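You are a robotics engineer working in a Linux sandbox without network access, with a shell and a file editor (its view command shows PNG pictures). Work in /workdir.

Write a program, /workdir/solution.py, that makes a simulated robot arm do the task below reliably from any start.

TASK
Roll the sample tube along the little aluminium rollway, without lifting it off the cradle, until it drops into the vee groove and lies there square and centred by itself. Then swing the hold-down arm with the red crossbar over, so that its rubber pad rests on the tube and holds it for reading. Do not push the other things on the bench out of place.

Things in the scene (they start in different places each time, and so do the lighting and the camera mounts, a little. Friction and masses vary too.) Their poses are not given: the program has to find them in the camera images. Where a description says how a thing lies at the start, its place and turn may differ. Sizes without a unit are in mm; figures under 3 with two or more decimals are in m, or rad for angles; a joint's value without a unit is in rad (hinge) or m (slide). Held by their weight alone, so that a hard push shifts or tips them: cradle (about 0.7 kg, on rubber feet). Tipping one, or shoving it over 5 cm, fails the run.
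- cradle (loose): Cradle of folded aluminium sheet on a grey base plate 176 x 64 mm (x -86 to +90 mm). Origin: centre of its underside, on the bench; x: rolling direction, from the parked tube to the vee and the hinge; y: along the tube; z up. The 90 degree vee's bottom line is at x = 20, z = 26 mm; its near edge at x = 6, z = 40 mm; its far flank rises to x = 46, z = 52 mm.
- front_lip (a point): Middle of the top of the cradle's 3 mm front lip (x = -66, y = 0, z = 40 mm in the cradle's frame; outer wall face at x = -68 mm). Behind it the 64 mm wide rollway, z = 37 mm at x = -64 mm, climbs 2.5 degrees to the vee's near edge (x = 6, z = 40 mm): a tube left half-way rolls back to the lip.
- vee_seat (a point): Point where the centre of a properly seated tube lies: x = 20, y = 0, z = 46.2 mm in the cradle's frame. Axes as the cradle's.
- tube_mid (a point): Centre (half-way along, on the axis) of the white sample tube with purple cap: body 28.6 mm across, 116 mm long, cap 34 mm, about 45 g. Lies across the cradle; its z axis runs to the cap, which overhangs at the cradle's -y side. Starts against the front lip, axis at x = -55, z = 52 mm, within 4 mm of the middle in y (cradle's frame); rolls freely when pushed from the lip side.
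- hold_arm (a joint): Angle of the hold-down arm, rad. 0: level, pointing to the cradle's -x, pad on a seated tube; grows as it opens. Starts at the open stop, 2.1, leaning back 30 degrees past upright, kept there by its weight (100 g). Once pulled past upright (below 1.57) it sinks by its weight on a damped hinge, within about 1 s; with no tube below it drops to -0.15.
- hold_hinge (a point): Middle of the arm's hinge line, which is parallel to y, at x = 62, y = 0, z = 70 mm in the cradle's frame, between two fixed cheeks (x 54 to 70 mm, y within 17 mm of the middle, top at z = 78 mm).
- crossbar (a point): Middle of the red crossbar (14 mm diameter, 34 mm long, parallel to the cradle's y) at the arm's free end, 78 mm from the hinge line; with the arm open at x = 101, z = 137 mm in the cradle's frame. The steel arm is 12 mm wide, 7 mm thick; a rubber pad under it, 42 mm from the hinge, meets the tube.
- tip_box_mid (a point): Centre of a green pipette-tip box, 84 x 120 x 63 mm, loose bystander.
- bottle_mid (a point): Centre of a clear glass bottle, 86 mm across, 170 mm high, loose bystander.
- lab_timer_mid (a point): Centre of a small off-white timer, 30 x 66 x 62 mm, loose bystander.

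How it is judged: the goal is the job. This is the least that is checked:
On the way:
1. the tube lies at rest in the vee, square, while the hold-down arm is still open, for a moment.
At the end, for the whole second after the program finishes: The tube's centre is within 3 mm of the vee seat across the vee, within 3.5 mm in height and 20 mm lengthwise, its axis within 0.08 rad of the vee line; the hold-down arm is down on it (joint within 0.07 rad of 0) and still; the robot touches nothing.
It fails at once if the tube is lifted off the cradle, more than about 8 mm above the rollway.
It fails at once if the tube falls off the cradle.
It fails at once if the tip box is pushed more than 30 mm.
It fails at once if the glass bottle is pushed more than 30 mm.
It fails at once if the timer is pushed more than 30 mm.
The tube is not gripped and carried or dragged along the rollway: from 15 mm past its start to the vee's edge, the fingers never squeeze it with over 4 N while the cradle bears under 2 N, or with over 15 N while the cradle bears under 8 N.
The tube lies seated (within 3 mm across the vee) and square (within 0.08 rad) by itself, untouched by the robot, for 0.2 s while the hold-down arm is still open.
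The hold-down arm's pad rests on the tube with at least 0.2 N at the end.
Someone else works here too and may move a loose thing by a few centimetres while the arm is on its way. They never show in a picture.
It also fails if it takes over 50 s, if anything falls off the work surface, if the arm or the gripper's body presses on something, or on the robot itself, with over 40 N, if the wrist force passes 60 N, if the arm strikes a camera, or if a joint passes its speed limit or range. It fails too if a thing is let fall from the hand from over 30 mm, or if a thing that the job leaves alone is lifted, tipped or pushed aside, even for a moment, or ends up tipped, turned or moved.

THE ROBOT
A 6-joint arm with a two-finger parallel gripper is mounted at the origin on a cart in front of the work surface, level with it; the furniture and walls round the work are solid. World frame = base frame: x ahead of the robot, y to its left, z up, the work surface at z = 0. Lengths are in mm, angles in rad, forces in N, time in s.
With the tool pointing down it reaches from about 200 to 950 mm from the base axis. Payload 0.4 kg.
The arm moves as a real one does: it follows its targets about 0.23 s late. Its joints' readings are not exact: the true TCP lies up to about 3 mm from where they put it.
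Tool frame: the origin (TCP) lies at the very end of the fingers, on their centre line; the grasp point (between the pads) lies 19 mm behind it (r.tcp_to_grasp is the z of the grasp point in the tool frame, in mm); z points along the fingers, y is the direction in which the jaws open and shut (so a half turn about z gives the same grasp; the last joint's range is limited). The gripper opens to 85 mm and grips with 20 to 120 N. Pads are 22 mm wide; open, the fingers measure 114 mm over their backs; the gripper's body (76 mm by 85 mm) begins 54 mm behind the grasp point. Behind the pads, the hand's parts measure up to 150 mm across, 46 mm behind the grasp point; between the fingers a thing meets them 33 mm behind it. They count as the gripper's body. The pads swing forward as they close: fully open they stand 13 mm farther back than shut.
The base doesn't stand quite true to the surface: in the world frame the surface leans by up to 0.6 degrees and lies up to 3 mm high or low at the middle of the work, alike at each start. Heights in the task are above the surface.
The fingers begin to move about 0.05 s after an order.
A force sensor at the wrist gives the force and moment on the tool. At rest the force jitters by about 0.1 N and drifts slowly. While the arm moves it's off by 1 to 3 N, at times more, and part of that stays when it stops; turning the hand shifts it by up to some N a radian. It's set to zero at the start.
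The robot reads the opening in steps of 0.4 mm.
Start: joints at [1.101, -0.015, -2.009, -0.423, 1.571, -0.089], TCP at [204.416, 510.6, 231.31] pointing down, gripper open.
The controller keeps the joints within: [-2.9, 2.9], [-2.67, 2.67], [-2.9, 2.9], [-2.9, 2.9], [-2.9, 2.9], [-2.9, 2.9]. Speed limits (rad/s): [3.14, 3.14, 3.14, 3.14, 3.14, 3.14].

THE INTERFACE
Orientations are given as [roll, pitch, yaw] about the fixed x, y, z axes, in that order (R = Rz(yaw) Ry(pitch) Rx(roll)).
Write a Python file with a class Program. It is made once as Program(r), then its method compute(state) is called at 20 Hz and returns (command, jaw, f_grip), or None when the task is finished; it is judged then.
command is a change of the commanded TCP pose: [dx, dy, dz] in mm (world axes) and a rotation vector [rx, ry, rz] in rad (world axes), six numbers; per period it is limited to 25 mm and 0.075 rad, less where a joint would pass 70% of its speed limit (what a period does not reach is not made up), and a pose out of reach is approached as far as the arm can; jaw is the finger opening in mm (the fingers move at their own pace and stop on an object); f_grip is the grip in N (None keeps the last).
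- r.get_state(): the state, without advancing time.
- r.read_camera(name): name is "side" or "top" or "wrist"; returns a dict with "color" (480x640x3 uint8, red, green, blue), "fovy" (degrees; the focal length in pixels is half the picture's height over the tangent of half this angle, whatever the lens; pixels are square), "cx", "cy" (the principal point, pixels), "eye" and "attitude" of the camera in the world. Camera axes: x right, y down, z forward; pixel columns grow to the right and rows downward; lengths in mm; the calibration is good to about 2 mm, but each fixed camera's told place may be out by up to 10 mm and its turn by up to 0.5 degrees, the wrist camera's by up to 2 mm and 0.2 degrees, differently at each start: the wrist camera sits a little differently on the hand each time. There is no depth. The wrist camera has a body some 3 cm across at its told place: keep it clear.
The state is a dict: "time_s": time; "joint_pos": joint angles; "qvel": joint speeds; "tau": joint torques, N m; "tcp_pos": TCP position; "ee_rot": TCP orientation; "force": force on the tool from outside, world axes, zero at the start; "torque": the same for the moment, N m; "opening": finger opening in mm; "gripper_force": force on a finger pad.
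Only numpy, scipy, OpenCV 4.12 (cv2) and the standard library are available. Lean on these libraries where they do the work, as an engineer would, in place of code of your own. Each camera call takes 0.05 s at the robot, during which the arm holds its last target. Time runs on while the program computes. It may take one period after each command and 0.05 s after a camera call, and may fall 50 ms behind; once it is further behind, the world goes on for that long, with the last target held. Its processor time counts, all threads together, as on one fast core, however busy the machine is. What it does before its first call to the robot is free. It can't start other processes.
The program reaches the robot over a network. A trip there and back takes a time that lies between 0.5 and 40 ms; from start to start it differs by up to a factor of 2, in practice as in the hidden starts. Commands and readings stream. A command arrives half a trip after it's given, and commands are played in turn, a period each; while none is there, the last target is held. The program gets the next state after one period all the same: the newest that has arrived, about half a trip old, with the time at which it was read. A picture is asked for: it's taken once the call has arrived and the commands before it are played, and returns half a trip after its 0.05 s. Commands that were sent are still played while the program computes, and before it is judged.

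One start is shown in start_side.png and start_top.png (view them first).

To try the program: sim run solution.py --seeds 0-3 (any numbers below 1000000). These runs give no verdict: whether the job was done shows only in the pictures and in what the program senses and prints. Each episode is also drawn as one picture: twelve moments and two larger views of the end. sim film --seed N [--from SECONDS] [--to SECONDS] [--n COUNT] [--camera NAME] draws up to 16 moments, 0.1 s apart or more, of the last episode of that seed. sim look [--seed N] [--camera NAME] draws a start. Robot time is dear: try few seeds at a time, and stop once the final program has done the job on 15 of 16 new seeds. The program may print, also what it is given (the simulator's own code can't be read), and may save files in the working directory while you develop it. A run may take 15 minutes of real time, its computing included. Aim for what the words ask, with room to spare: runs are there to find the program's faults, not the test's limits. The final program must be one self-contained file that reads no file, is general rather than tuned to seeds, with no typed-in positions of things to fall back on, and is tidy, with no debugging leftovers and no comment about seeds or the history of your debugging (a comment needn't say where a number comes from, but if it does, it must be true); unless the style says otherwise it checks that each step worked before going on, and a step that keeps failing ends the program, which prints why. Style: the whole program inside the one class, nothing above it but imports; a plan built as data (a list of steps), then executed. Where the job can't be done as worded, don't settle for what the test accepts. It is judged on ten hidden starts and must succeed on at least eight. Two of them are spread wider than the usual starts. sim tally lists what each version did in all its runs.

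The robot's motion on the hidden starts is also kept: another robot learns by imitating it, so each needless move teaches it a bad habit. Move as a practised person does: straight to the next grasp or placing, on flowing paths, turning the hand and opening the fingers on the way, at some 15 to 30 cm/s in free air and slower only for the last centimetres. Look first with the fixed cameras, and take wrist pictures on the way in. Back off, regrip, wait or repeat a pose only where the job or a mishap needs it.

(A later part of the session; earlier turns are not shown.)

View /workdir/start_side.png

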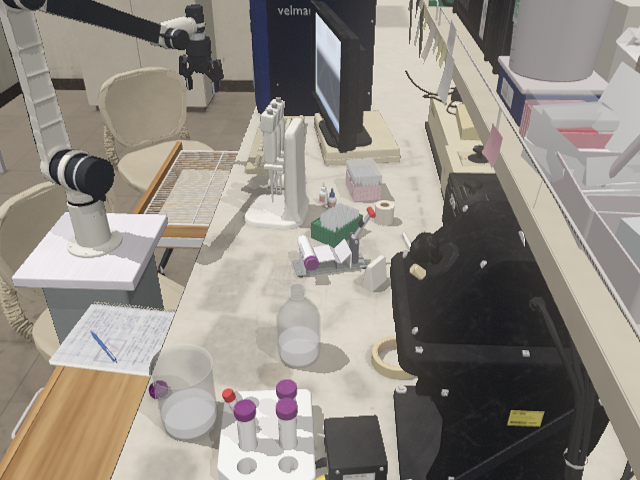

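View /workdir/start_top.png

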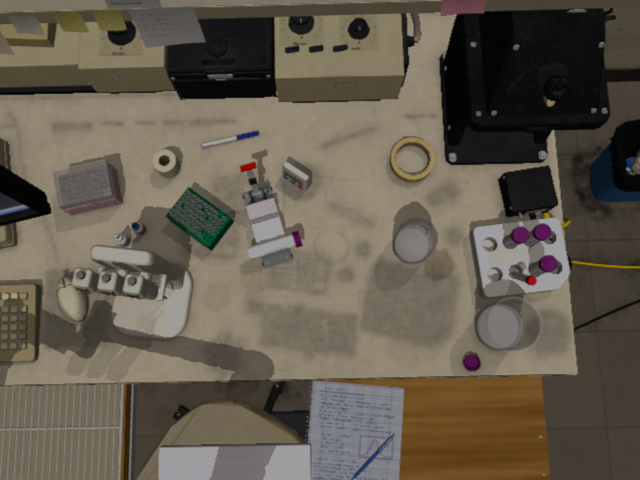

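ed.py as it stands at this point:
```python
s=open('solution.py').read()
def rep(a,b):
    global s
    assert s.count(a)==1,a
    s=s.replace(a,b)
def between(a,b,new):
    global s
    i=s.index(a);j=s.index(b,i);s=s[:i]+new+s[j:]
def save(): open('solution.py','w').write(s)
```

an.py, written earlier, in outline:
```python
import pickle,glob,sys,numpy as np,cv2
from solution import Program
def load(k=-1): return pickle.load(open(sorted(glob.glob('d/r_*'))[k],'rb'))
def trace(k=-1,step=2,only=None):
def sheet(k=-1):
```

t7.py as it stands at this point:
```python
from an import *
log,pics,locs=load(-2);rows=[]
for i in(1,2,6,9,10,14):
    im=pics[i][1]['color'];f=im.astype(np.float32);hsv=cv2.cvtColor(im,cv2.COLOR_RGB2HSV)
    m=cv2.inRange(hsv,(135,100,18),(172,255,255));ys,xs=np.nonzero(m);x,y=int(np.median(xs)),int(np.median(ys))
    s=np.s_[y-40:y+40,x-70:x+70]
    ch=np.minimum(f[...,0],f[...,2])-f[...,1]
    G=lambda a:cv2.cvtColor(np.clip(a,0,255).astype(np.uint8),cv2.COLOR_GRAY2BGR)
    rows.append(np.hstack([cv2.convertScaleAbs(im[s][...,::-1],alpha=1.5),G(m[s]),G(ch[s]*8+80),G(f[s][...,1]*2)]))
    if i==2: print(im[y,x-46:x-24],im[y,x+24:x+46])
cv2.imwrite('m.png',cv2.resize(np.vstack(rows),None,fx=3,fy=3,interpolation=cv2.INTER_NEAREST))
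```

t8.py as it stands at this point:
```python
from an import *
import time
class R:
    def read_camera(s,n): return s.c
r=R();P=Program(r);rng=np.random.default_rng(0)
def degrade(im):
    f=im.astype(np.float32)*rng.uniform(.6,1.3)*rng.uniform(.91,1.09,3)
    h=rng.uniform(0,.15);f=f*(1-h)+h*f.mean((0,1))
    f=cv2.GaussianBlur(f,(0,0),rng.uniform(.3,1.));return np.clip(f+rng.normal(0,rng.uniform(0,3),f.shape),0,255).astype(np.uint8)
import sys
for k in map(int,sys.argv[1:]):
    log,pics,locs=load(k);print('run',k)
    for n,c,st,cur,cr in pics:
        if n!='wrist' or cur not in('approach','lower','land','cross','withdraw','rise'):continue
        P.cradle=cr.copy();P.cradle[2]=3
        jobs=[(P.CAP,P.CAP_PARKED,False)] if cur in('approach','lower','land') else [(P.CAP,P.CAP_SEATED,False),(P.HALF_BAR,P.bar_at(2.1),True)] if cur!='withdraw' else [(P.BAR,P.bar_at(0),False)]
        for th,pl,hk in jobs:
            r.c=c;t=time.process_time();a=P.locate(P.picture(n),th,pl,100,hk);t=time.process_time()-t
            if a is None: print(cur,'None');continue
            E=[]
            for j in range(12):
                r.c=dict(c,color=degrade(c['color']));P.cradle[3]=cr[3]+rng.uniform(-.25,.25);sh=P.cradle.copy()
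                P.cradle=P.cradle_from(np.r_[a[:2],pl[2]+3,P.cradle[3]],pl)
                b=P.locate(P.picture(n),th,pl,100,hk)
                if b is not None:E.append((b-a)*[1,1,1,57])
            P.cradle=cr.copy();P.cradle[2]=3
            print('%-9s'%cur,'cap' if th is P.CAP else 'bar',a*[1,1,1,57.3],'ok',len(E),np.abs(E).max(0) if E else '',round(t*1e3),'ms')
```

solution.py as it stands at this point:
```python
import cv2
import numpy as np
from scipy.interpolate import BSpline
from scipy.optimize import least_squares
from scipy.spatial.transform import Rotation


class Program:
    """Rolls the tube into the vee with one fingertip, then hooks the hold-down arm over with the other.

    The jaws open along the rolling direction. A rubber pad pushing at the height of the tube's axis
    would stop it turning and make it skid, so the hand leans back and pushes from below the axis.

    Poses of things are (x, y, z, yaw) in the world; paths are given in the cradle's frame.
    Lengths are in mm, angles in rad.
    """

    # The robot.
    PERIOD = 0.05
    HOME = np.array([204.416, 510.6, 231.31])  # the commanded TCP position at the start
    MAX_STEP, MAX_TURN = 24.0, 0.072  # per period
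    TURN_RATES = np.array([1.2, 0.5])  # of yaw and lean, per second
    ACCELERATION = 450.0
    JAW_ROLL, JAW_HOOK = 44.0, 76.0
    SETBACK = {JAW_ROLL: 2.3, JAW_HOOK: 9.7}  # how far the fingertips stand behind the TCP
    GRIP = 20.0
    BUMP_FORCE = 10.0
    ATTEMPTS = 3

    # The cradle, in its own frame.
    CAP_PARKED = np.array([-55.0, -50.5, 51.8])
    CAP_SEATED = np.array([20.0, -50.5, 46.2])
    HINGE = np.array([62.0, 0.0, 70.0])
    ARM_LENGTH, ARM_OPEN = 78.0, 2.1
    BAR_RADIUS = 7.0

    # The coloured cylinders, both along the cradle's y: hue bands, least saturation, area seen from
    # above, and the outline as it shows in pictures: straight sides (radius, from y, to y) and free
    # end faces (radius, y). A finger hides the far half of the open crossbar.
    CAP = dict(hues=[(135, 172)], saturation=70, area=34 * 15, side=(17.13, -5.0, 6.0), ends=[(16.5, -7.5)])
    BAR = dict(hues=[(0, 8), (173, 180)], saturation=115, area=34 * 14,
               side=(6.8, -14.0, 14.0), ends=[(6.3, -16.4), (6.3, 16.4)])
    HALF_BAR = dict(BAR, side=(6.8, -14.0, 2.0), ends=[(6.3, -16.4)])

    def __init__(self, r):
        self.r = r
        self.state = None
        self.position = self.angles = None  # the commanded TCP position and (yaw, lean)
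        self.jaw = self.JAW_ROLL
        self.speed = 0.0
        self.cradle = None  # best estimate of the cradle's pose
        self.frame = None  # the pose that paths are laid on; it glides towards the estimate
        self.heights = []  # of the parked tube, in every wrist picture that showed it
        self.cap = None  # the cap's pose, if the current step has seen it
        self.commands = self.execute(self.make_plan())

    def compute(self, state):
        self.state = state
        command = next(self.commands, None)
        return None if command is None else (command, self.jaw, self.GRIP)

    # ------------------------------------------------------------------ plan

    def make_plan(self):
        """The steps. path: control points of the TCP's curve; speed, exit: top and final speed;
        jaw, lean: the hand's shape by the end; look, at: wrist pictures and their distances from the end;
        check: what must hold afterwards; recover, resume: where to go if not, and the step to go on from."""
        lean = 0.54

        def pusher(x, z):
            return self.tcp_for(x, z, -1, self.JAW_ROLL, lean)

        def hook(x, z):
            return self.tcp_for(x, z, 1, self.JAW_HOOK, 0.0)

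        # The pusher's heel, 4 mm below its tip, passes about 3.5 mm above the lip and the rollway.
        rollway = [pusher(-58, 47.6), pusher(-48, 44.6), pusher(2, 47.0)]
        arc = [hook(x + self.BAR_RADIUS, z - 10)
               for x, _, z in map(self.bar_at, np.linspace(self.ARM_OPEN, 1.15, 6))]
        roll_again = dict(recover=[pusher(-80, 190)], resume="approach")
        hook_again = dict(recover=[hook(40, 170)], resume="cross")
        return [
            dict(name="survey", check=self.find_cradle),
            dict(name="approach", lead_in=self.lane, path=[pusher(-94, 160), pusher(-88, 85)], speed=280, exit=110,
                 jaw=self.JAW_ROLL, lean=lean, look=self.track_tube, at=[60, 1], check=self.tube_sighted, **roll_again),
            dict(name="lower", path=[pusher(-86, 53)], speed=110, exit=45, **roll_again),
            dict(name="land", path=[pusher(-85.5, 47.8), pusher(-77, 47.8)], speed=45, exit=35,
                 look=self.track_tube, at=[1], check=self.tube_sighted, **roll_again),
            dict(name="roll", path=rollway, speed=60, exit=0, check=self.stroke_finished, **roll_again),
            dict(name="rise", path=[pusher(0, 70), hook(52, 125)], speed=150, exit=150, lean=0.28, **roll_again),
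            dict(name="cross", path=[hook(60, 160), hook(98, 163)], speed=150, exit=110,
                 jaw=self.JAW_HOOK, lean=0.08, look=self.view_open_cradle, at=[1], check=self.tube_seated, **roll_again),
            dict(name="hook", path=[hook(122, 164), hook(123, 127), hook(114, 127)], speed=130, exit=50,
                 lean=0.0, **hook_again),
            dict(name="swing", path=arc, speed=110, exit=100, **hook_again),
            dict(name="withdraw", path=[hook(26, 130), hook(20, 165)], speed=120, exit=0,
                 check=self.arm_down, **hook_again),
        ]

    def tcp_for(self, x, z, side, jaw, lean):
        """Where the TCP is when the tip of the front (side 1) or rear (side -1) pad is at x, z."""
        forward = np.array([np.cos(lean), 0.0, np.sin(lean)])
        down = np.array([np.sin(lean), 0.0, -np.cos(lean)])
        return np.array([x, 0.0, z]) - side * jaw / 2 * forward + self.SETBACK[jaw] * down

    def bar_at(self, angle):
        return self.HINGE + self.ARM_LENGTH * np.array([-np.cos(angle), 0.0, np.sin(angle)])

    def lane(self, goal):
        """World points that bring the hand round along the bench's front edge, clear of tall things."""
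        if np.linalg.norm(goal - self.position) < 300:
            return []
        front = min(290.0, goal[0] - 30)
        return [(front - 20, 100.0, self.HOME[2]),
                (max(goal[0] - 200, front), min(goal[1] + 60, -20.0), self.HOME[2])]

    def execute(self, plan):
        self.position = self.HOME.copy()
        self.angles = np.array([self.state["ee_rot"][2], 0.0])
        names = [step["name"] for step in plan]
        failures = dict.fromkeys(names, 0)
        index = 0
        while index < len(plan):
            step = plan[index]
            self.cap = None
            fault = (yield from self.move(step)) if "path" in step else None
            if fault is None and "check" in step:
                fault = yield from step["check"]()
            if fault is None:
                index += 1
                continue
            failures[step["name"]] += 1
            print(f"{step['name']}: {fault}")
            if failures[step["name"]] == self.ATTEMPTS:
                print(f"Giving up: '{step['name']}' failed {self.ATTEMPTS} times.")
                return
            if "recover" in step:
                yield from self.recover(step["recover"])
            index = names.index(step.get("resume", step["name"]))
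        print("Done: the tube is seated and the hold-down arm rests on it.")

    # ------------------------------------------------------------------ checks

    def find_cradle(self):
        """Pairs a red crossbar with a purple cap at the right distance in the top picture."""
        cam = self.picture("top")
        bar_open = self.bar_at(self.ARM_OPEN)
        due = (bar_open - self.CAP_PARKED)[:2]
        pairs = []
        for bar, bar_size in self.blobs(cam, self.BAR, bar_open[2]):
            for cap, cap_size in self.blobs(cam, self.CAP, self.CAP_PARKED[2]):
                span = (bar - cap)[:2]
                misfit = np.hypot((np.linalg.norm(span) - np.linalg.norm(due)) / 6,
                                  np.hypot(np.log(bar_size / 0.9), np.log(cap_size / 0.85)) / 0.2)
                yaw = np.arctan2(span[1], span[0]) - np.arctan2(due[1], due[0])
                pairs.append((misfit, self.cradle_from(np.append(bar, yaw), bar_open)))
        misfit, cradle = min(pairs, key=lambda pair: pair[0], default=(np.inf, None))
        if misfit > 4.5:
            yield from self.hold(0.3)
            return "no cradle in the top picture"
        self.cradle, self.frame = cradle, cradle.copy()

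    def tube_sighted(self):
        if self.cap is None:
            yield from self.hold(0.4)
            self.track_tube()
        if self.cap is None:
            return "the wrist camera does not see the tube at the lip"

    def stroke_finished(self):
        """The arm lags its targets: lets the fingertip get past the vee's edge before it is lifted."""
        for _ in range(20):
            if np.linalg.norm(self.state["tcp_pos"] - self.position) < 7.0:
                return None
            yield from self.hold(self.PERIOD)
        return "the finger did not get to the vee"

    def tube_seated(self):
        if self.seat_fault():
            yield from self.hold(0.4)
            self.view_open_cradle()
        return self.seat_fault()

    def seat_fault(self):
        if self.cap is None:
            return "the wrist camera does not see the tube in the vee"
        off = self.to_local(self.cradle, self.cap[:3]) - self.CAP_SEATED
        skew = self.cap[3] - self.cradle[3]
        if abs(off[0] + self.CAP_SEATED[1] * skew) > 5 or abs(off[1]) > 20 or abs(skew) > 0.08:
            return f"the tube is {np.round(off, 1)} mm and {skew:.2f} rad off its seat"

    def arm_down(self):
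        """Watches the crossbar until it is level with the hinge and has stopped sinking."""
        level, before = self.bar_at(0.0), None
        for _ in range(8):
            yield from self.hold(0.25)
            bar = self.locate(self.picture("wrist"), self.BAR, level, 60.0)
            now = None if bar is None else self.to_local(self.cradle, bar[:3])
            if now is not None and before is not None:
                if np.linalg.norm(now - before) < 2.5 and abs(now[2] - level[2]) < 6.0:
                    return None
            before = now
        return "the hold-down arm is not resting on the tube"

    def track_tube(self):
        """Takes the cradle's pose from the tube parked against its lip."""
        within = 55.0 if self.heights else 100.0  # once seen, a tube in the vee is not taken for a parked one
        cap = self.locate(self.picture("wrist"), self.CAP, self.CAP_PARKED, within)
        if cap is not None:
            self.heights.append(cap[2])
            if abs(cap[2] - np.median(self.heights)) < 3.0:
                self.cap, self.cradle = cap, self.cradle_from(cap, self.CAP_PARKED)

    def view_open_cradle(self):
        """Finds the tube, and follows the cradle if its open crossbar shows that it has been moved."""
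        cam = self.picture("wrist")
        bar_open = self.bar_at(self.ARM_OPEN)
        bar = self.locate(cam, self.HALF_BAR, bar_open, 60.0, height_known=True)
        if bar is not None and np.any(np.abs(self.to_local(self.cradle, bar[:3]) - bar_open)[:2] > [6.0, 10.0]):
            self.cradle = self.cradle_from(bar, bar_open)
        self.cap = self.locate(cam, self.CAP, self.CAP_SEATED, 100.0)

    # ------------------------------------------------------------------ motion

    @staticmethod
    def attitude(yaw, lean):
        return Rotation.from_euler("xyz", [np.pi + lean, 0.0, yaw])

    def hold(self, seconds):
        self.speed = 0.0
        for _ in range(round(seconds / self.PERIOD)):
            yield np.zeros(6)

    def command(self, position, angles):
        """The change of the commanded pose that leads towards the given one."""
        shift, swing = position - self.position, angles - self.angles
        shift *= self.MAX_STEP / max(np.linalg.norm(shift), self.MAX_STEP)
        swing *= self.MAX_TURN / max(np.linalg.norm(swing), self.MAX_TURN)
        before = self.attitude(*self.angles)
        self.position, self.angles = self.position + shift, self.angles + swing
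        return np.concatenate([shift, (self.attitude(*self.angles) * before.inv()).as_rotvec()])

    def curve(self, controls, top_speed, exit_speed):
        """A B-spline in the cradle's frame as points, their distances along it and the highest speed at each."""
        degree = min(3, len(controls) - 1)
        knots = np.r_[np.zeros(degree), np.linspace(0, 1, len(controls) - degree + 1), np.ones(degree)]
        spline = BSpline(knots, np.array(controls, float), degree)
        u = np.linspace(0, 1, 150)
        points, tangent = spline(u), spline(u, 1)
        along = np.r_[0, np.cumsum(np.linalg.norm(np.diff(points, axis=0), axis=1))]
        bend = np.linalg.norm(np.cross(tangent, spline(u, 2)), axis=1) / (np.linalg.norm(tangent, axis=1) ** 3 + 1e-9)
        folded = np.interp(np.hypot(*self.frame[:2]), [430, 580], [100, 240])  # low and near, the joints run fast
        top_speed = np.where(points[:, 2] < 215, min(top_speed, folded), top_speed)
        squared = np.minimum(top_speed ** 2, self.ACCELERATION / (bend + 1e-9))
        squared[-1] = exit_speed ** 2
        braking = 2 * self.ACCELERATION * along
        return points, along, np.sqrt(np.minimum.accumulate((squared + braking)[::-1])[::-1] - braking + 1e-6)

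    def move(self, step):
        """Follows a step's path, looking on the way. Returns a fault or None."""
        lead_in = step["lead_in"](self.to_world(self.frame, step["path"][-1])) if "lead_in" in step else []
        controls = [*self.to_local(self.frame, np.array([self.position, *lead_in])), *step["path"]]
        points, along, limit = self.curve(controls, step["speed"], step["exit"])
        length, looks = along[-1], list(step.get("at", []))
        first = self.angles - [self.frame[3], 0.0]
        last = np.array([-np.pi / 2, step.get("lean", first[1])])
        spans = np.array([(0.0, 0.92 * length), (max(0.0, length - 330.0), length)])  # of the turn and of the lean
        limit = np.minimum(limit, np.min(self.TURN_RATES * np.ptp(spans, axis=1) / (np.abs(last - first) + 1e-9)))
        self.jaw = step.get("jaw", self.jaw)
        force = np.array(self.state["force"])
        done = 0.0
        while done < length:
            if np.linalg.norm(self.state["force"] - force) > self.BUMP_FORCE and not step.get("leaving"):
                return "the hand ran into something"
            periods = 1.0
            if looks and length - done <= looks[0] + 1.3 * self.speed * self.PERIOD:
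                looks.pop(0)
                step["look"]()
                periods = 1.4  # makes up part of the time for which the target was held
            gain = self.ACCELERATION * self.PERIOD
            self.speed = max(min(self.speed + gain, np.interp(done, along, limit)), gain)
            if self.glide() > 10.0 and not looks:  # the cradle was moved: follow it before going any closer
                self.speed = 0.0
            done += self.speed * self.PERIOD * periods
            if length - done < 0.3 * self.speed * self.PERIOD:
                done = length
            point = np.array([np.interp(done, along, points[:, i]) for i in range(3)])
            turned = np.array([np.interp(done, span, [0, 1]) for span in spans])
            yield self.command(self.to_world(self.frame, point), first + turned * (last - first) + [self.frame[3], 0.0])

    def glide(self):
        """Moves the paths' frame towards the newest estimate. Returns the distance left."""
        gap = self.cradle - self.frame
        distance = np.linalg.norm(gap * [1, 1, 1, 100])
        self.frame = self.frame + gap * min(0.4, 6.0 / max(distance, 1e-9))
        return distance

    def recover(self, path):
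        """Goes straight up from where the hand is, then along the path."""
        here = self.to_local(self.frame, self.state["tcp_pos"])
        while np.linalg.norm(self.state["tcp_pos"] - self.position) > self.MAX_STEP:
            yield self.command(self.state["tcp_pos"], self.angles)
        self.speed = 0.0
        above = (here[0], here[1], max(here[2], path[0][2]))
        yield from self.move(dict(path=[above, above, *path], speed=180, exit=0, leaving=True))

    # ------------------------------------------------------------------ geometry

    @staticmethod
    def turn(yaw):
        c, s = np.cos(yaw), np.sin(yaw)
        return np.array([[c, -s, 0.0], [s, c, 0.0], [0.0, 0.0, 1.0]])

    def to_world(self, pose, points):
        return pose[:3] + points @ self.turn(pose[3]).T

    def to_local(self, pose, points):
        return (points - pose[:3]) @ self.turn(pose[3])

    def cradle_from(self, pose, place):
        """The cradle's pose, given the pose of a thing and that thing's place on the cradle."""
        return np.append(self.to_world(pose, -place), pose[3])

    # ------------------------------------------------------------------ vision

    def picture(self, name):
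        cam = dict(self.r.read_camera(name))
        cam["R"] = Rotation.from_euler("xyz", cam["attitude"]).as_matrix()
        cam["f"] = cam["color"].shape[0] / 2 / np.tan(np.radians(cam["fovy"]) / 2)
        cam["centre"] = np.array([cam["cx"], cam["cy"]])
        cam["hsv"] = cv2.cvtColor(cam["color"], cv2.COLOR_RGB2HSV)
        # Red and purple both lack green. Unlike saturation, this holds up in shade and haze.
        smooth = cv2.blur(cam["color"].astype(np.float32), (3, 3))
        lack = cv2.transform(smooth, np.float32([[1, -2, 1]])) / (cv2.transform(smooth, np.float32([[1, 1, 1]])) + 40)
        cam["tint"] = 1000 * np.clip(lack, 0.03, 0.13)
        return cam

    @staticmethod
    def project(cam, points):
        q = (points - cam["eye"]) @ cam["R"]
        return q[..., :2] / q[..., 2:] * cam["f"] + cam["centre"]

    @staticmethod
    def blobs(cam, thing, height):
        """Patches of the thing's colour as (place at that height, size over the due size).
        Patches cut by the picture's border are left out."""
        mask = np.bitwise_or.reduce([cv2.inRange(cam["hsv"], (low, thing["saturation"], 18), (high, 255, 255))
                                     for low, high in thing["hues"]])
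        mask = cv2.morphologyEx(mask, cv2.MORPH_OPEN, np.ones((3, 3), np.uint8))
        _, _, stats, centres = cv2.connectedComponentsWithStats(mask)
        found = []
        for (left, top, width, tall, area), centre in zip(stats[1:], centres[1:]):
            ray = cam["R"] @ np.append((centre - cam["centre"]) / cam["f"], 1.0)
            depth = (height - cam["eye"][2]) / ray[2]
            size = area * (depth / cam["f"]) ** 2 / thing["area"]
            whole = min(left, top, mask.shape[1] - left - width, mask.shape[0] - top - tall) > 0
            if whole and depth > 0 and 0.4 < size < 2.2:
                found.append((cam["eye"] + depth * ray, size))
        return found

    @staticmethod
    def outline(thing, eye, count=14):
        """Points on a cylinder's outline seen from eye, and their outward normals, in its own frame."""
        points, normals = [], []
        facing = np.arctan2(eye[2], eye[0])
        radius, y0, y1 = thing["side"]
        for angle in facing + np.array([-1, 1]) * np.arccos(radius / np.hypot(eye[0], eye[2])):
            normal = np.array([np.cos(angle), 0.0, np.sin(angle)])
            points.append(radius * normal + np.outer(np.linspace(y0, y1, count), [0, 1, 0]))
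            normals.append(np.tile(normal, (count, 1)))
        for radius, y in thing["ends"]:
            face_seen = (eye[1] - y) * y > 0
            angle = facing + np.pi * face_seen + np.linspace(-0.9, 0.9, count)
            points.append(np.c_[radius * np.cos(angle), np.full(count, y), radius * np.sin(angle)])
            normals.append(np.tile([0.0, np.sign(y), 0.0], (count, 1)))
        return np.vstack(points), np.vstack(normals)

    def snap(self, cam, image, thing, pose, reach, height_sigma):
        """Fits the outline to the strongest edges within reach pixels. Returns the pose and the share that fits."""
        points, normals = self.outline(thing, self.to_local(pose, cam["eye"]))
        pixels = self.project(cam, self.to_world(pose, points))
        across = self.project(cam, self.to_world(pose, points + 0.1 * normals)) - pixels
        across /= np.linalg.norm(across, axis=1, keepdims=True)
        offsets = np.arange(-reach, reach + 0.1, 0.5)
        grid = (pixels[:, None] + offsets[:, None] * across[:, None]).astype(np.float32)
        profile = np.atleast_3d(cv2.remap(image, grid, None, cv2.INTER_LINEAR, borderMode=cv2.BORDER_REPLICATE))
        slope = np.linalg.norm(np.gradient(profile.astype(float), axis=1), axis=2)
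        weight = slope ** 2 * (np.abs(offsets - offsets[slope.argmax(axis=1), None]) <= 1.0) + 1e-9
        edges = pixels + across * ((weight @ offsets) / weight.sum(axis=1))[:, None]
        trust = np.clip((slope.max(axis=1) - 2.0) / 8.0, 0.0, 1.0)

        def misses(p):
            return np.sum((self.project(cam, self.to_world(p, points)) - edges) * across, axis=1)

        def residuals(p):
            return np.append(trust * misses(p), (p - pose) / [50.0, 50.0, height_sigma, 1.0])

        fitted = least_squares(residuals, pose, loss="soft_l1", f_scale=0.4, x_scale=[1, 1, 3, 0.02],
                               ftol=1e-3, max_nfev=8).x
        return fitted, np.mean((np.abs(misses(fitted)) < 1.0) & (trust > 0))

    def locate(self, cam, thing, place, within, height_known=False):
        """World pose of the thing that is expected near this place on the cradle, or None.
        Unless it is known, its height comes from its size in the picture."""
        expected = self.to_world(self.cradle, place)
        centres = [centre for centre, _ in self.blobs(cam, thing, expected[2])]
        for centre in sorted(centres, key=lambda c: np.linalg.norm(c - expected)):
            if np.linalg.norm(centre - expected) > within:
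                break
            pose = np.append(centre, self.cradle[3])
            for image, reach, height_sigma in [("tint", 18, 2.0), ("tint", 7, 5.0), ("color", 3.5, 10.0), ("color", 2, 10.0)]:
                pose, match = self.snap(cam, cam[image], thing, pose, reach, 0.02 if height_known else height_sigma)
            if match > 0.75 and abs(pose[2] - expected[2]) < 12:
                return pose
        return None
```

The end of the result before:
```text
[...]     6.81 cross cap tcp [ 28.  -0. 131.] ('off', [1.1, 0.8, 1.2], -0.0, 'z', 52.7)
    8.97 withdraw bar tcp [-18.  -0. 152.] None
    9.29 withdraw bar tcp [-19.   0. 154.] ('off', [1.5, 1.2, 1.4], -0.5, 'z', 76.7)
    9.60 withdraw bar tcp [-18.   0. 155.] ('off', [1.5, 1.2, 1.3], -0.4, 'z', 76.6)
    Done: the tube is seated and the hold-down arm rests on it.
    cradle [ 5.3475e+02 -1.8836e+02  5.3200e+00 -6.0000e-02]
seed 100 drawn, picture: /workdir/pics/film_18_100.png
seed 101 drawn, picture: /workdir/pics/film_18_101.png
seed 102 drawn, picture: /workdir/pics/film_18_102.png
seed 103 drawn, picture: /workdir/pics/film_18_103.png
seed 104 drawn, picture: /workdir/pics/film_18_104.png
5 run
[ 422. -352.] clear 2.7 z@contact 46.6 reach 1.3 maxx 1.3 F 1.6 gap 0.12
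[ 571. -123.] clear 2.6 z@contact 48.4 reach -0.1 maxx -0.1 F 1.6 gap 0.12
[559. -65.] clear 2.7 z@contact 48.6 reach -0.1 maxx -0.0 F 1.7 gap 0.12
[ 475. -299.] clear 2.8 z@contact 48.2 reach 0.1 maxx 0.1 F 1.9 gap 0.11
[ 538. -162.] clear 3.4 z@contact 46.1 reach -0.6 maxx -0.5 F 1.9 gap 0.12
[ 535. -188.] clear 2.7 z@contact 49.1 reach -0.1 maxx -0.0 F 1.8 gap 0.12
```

```bash
cd /workdir; python3 - <<'E'
from ed import *
rep('''        self.heights = []  # of the parked tube, in every wrist picture that showed it
''','''        self.search = 100.0  # how far from its expected place the parked tube is looked for
''')
between('''    def track_tube(self):''',"    def view_open_cradle",'''    def track_tube(self, height_known=False):
        """Takes the cradle's pose from the tube parked against its lip."""
        self.cap = self.locate(self.picture("wrist"), self.CAP, self.CAP_PARKED, self.search, height_known)
        if self.cap is not None:
            self.cradle = self.cradle_from(self.cap, self.CAP_PARKED)
            self.search = 55.0  # from now on a tube in the vee is not taken for a parked one

    def spot_tube(self):
        """As track_tube, from a fast-moving hand: the picture is too blurred to tell the height."""
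        self.track_tube(height_known=True)

''')
between('''        """The steps.''','''        lean = 0.54''','''        """The steps, each with some of these keys:
        path: control points of the TCP's curve (lead_in gives more ahead of them); speed, exit: top and final speed;
        jaw, lean: the hand's shape; looks: wrist pictures, by their distance from the path's end;
        slack: a larger correction from the last picture is made before going on;
        check: what must hold afterwards; recover, resume: where to go if not, and the step to go on from."""
''')
rep('''                 jaw=self.JAW_ROLL, lean=lean, look=self.track_tube, at=[60, 1], check=self.tube_sighted, **roll_again),''',
'''                 jaw=self.JAW_ROLL, lean=lean, looks=[(60, self.spot_tube), (1, self.track_tube)],
                 check=self.tube_sighted, **roll_again),''')
rep("look=self.track_tube, at=[1], check","looks=[(1, self.track_tube)], slack=4, check")
rep("look=self.view_open_cradle, at=[1], check=self.tube_seated,","looks=[(1, self.view_open_cradle)],\n                 check=self.tube_seated,")
rep('list(step.get("at", []))','list(step.get("looks", []))')
rep('''<= looks[0] + 1.3 * self.speed * self.PERIOD:
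                looks.pop(0)
                step["look"]()
''','''<= looks[0][0] + 1.3 * self.speed * self.PERIOD:
                _, look = looks.pop(0)
                look()
''')
rep('''            if self.glide() > 10.0 and not looks:  # the cradle was moved: follow it before going any closer''','''            if self.glide() > step.get("slack", 12) and not looks:''')
save()
E
python3 - <<'E'
from an import *
for k in(-1,-4):
  log,pics,locs=load(k);cr=[l[3] for l in log if l[2]=='roll'][-1];o=P.tcp_for(0,0,-1,44.,.54)
  print(np.array([P.to_local(cr,l[0]['tcp_pos'])-o for l in log if l[2] in('roll','rise')])[:42:2,::2].T.round(1))
E
sed -i "s/P.locate(P.picture(n),th,pl,100,hk);t=/P.locate(P.picture(n),th,pl,100,hk);t=/; s/jobs=\[(P.CAP,P.CAP_PARKED,False)\]/jobs=[(P.CAP,P.CAP_PARKED,c is pics[1][1])]/; s/P.cradle\[2\]=3/P.cradle[2]=0/g; s/pl\[2\]+3/pl[2]/" t8.py; OMP_NUM_THREADS=1 python3 t8.py -1 -2 -3 -4 -5 -6 | grep -v withdraw
```

```text
[[-85.3 -81.9 -77.4 -72.  -66.2 -60.5 -54.6 -48.7 -42.7 -36.8 -30.8 -24.8 -18.8 -12.8  -7.   -2.6  -0.4  -0.2  -0.   -0.2  -0.8]
 [ 54.7  52.   50.1  49.3  48.6  47.7  47.1  46.7  46.4  46.2  46.2  46.2  46.3  46.4  46.7  46.9  46.7  47.   51.9  59.9  69.6]]
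[[-84.2 -81.  -76.8 -71.5 -66.1 -60.4 -54.6 -48.7 -42.7 -36.8 -30.8 -24.8 -18.8 -12.8  -7.   -2.6  -0.4  -0.2  -0.   -0.1  -0.7]
 [ 53.4  50.6  49.2  49.   48.1  47.5  47.   46.6  46.3  46.2  46.1  46.2  46.3  46.4  46.6  46.9  46.6  47.1  51.9  59.9  69.6]]
run -1
approach  cap [ 480.36 -235.74   51.8    -4.23] ok 11 [0.1  0.05 0.   0.25] 20 ms
approach  cap [ 476.13 -235.67   58.58   -3.94] ok 12 [0.75 0.04 1.05 0.24] 13 ms
land      cap [ 476.69 -235.3    57.12   -3.6 ] ok 12 [1.04 0.07 1.02 0.2 ] 16 ms
cross     cap [ 552.7  -239.3    52.67   -3.65] ok 12 [0.1  0.06 0.52 0.14] 17 ms
cross None
run -2
approach  cap [ 472.26 -190.86   51.8   -19.26] ok 7 [0.44 0.49 0.   0.81] 16 ms
approach  cap [ 471.43 -190.2    53.49  -21.  ] ok 5 [0.63 0.06 0.96 0.16] 18 ms
land      cap [ 468.52 -189.66   55.67  -20.58] ok 8 [0.74 0.1  1.   1.73] 17 ms
cross     cap [ 541.46 -215.62   48.37  -20.49] ok 12 [0.65 0.17 2.61 0.57] 18 ms
cross     bar [ 639.58 -196.82  137.33  -20.06] ok 1 [0.05 0.05 0.   1.13] 16 ms
run -3
approach  cap [ 420.12 -346.89   51.8    -3.86] ok 3 [0.08 0.01 0.   0.03] 15 ms
approach  cap [ 416.67 -346.24   57.88   -3.86] ok 12 [0.23 0.06 0.44 0.13] 14 ms
land      cap [ 416.51 -345.81   57.18   -3.88] ok 10 [0.46 3.85 0.19 1.13] 13 ms
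cross     cap [ 492.99 -350.29   52.63   -3.8 ] ok 11 [0.25 0.11 1.3  0.19] 17 ms
cross     bar [ 582.63 -298.84  137.34   -3.18] ok 12 [0.3  0.05 0.02 2.56] 18 ms
run -4
approach  cap [ 512.23 -120.04   51.8     4.36] ok 12 [0.09 0.06 0.   0.34] 14 ms
approach  cap [ 509.33 -120.32   56.36    4.89] ok 12 [0.21 0.07 0.38 0.18] 13 ms
land      cap [ 508.59 -120.27   56.65    5.  ] ok 12 [0.18 0.07 0.21 0.1 ] 13 ms
cross     cap [ 584.6  -112.64   51.49    4.69] ok 12 [0.07 0.04 0.44 0.21] 14 ms
cross None
run -5
approach  cap [ 511.55 -164.48   51.8    -9.19] ok 12 [0.12 0.08 0.   0.36] 13 ms
approach  cap [ 509.81 -164.47   54.29   -9.17] ok 12 [0.32 0.06 0.57 0.14] 15 ms
land      cap [ 508.96 -164.32   55.     -8.59] ok 12 [0.19 0.02 0.22 0.19] 16 ms
cross     cap [ 584.12 -174.86   49.14   -8.83] ok 12 [0.1  0.04 0.52 0.13] 16 ms
cross     bar [ 675.   -135.84  137.33   -8.37] ok 12 [0.36 0.1  0.34 0.68] 15 ms
run -6
approach  cap [ 392.61 -421.31   51.8    21.89] ok 10 [0.74 2.02 0.   3.52] 16 ms
approach  cap [ 391.16 -421.28   55.15   22.71] ok 12 [0.39 0.39 1.13 0.84] 14 ms
land      cap [ 391.11 -420.34   55.03   23.14] ok 12 [0.33 0.2  0.54 0.14] 16 ms
cross     cap [ 461.81 -390.4    47.97   22.89] ok 12 [0.25 0.37 3.06 0.39] 14 ms
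cross None
```

```bash
cd /workdir; cat > t7.py <<'E'
from an import *
class R:
    def read_camera(s,n): return s.c
r=R();P=Program(r);rows=[]
for k in(-2,-3,-1):
  log,pics,locs=load(k);row=[];row2=[]
  for i in(1,2,3,4):
    r.c=pics[i][1];cam=P.picture('w');im=cam['color'];cap=[l[2] for l in locs if l[0]==i and l[1]][0]
    x,y=P.project(cam,cap[:3]).astype(int);y=max(y,40);s=np.s_[y-40:y+40,x-75:x+75]
    row.append(cv2.convertScaleAbs(im[s][...,::-1],alpha=1.6));row2.append(cv2.cvtColor((cam['tint'][s]*1.9).astype(np.uint8),cv2.COLOR_GRAY2BGR))
  rows+=[np.hstack(row),np.hstack(row2)]
cv2.imwrite('m.png',cv2.resize(np.vstack(rows),None,fx=3,fy=3,interpolation=cv2.INTER_NEAREST))
E
python3 t7.py
```

View /workdir/m.png

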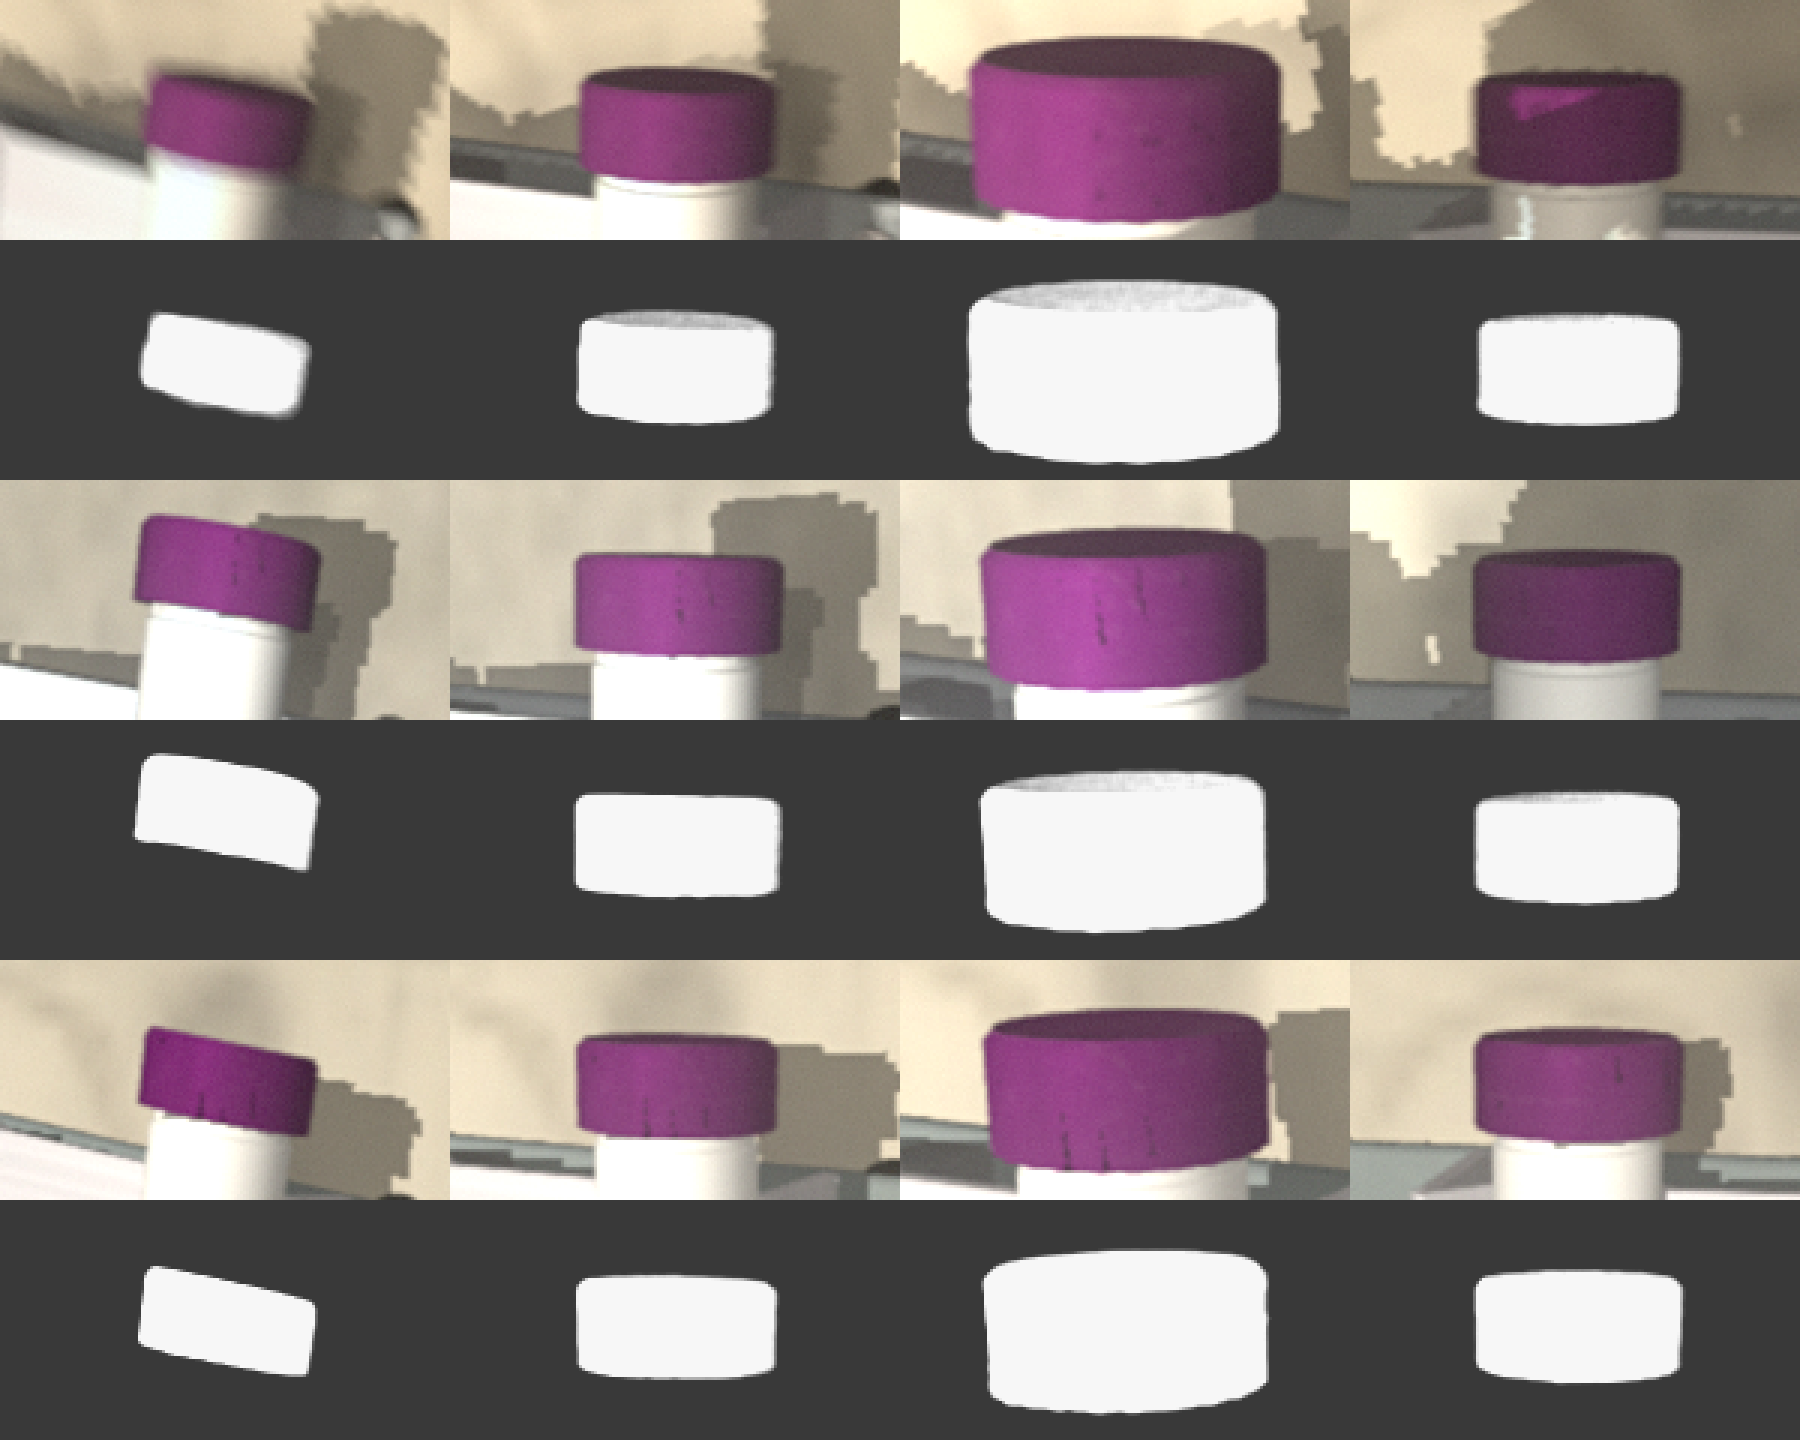

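```bash
cd /workdir; python3 - <<'E'
from ed import *
rep("np.clip(lack, 0.03, 0.13)","np.clip(lack, 0.02, 0.10)")
rep('''within reach pixels. Returns the pose and the share that fits."""''','''within reach pixels.
        Returns the pose and by how many pixels each point of the two sides misses its edge."""''')
rep("        return fitted, np.mean((np.abs(misses(fitted)) < 1.0) & (trust > 0))","        return fitted, np.where(trust > 0, np.abs(misses(fitted)), np.inf)[normals[:, 1] == 0]")
between('''            for image, reach, height_sigma in''','''        return None\n''','''            for image, reach, height_sigma in self.PASSES:
                pose, misses = self.snap(cam, cam[image], thing, pose, reach, 0.02 if height_known else height_sigma)
            if np.mean(misses < (2.0 if height_known else 1.0)) > 0.7 and abs(pose[2] - expected[2]) < 12:
                return pose
''')
rep('''ends=[(6.3, -16.4)])
''','''ends=[(6.3, -16.4)])
    # Rounds of the outline fit: image, reach in pixels, freedom in height.
    PASSES = [("tint", 18, 2.0), ("tint", 7, 5.0), ("color", 3.5, 10.0), ("color", 2, 10.0)]
''')
rep("[pusher(-85.5, 47.8), pusher(-77, 47.8)]","[pusher(-85.5, 47.2), pusher(-77, 47.2)]")
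rep("[pusher(-58, 47.6), pusher(-48, 44.6), pusher(2, 47.0)]","[pusher(-58, 47.2), pusher(-48, 44.6), pusher(2, 47.3)]")
rep("passes about 3.5 mm","passes about 3 mm")
save()
E
OMP_NUM_THREADS=1 python3 t8.py -1 -2 -3 -4 -6 -9 -12| grep -v "withdraw None"
cat solution.py hooks.py > dbg.py; sim run dbg.py --seeds 5; sim film --seed 5 --from 4.7 --to 6.3 --n 16 --camera wrist
```

```text
run -1
approach  cap [ 480.35 -235.74   51.8    -4.29] ok 12 [0.12 0.08 0.   0.36] 22 ms
approach  cap [ 476.12 -235.66   58.61   -3.96] ok 12 [0.46 0.02 0.68 0.22] 15 ms
land      cap [ 476.68 -235.3    57.13   -3.61] ok 11 [0.89 0.04 0.93 0.22] 14 ms
cross     cap [ 552.69 -239.3    52.71   -3.62] ok 12 [0.08 0.05 0.38 0.12] 14 ms
cross     bar [ 642.56 -191.42  137.33   -3.53] ok 12 [0.25 0.08 0.16 1.15] 15 ms
withdraw  bar [ 520.33 -186.27   76.65   -4.09] ok 11 [0.03 0.07 0.32 0.26] 15 ms
withdraw  bar [ 520.32 -186.31   76.7    -4.12] ok 11 [0.06 0.14 0.33 0.3 ] 15 ms
run -2
approach  cap [ 472.31 -190.78   51.8   -19.75] ok 12 [0.4  0.61 0.   1.66] 16 ms
approach  cap [ 471.48 -190.21   53.43  -21.01] ok 9 [2.17 4.75 2.28 4.07] 17 ms
land      cap [ 468.61 -189.68   55.58  -20.54] ok 12 [1.53 4.9  0.49 3.71] 17 ms
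cross     cap [ 541.52 -215.61   47.98  -20.43] ok 10 [0.38 0.09 1.79 0.44] 17 ms
cross     bar [ 639.56 -196.91  137.33  -15.12] ok 12 [1.53 3.93 0.03 5.73] 21 ms
withdraw  bar [ 524.   -156.25   75.69  -20.68] ok 10 [0.14 0.15 0.42 0.47] 15 ms
withdraw  bar [ 523.96 -156.34   75.98  -20.65] ok 12 [0.17 0.21 0.61 0.32] 17 ms
run -3
approach  cap [ 420.11 -346.88   51.8    -3.81] ok 12 [0.32 0.05 0.   0.57] 15 ms
approach  cap [ 416.7  -346.24   57.83   -3.85] ok 12 [0.28 0.03 0.5  0.16] 13 ms
land      cap [ 416.54 -345.81   57.15   -3.87] ok 12 [0.73 3.88 0.76 1.29] 14 ms
cross     cap [ 493.   -350.3    52.63   -3.76] ok 12 [0.21 0.06 0.75 0.72] 14 ms
cross     bar [ 582.63 -298.84  137.34   -3.1 ] ok 12 [0.22 0.03 0.05 1.67] 16 ms
withdraw  bar [ 460.73 -293.57   75.97   -4.55] ok 12 [1.15 4.06 9.24 0.78] 16 ms
withdraw  bar [ 460.68 -293.73   76.37   -4.48] ok 12 [ 1.44  5.02 11.65  0.38] 17 ms
run -4
approach  cap [ 512.23 -120.04   51.8     4.34] ok 12 [0.03 0.05 0.   0.25] 13 ms
approach  cap [ 509.34 -120.33   56.35    4.85] ok 12 [0.26 0.06 0.44 0.27] 15 ms
land      cap [ 508.61 -120.27   56.64    5.05] ok 12 [0.17 0.04 0.18 0.13] 15 ms
cross     cap [ 584.59 -112.65   51.52    4.72] ok 12 [0.1  0.04 0.36 0.18] 15 ms
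cross     bar [666.22 -56.39 137.33   6.01] ok 12 [0.19 0.09 0.04 0.95] 14 ms
withdraw  bar [544.7  -68.83  75.74   4.69] ok 7 [0.13 0.16 0.51 0.4 ] 15 ms
run -6
approach  cap [ 392.85 -421.82   51.8    19.38] ok 12 [0.66 1.7  0.   5.12] 15 ms
approach  cap [ 391.21 -421.26   55.07   22.66] ok 12 [0.36 0.38 1.07 0.7 ] 13 ms
land      cap [ 391.11 -420.34   55.02   23.17] ok 12 [1.73 3.68 0.81 1.04] 12 ms
cross     cap [ 461.87 -390.36   47.72   23.  ] ok 12 [0.23 0.26 2.23 0.46] 15 ms
cross     bar [ 519.34 -308.01  137.33   34.08] ok 11 [ 0.43  0.38  0.01 10.55] 16 ms
withdraw  bar [ 407.6  -357.73   74.77   23.  ] ok 12 [0.04 0.2  0.57 0.19] 14 ms
withdraw  bar [ 407.62 -357.71   74.69   22.94] ok 12 [0.04 0.13 0.35 0.27] 14 ms
run -9
approach  cap [476.46 -23.63  51.8    5.49] ok 12 [0.19 0.08 0.   0.57] 13 ms
approach  cap [474.2  -24.58  56.25   5.54] ok 12 [0.33 0.12 0.62 0.1 ] 15 ms
land      cap [473.84 -24.5   56.12   5.42] ok 12 [0.24 0.07 0.34 0.22] 15 ms
cross     cap [550.02 -17.7   50.41   5.52] ok 12 [0.1  0.06 0.71 0.21] 13 ms
cross     bar [629.48  43.06 137.33   5.57] ok 12 [0.17 0.08 0.   1.67] 14 ms
withdraw  bar [509.18  29.67  74.13   5.33] ok 12 [0.05 0.28 0.96 0.63] 14 ms
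withdraw  bar [509.22  29.6   74.29   4.99] ok 12 [0.04 0.12 0.46 0.26] 16 ms
run -12
approach  cap [476.52 -23.81  51.8    5.29] ok 12 [0.28 0.09 0.   0.33] 14 ms
approach  cap [473.68 -24.77  56.88   5.73] ok 12 [0.23 0.14 0.39 0.17] 13 ms
approach  cap [474.07 -24.95  57.02   5.98] ok 8 [2.58 0.78 5.46 0.81] 14 ms
approach  cap [473.99 -24.67  56.32   5.63] ok 12 [0.14 0.05 0.23 0.17] 14 ms
approach  cap [474.02 -24.91  57.16   5.92] ok 11 [0.83 0.13 1.7  0.94] 14 ms
lower     cap [473.42 -24.69  56.97   5.62] ok 12 [0.19 0.04 0.24 0.19] 14 ms
approach  cap [487.15 -23.11  56.7    5.05] ok 11 [0.62 0.09 1.28 0.21] 15 ms
approach  cap [486.61 -23.09  57.08   5.15] ok 12 [0.36 0.12 0.62 0.21] 15 ms
lower     cap [486.71 -22.96  56.41   5.09] ok 12 [0.23 0.03 0.31 0.11] 14 ms
lower     cap [487.   -22.82  55.56   5.26] ok 12 [0.09 0.44 0.11 0.95] 15 ms
approach  cap [486.67 -23.25  57.98   5.23] ok 9 [0.33 0.08 0.7  0.15] 16 ms
approach  cap [486.8  -23.06  56.86   5.2 ] ok 12 [0.22 0.08 0.39 0.26] 16 ms
lower     cap [486.77 -22.95  56.32   5.05] ok 12 [0.08 0.05 0.11 0.14] 13 ms
cross     cap [563.09 -18.5   50.59   5.33] ok 12 [0.1  0.13 0.48 0.51] 13 ms
cross     bar [642.9   43.44 137.33   5.71] ok 12 [0.1  0.04 0.   0.5 ] 14 ms
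withdraw  bar [522.6   30.89  74.29   5.01] ok 10 [0.05 0.17 0.58 0.24] 14 ms
withdraw  bar [522.63  30.95  74.03   5.12] ok 12 [0.05 0.07 0.26 0.23] 14 ms
seed 5: ran (11.43 s)
  peaks (forces smoothed over 0.04 s; joint_speed as a share of its limit): {'wrist_N': 1.78, 'joint_speed': 0.32}
  printed:
    3.71 approach cap tcp [-126.   52.  180.] ('off', [6.5, -2.3, 0.0], 0.6, 'z', 51.8)
    4.07 approach cap tcp [-90.  11. 136.] ('off', [-2.9, 0.6, 4.3], 0.3, 'z', 56.1)
    4.67 land cap tcp [-68.  -1.  67.] ('off', [0.0, 0.5, -0.2], 0.2, 'z', 55.9)
    7.29 cross bar tcp [ 27.  -2. 132.] ('off', [1.2, -2.3, -0.0], 0.1, 'z', 141.4)
    7.29 cross cap tcp [ 27.  -2. 132.] ('off', [1.0, 0.5, -0.1], -0.2, 'z', 50.3)
    9.45 withdraw bar tcp [-18.   1. 151.] None
    9.76 withdraw bar tcp [-18.   1. 154.] ('off', [1.0, -2.3, 0.5], -0.1, 'z', 74.6)
    10.07 withdraw bar tcp [-18.   0. 155.] ('off', [0.9, -2.4, 0.9], -0.4, 'z', 75.0)
    Done: the tube is seated and the hold-down arm rests on it.
    cradle [ 5.6389e+02 -3.0106e+02  4.1100e+00  3.1000e-01]
seed 5 drawn, picture: /workdir/pics/film_19_5.png
1 run
picture: /workdir/pics/part_1_5.png
```

View /workdir/pics/part_1_5.png

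View /workdir/pics/film_19_5.png

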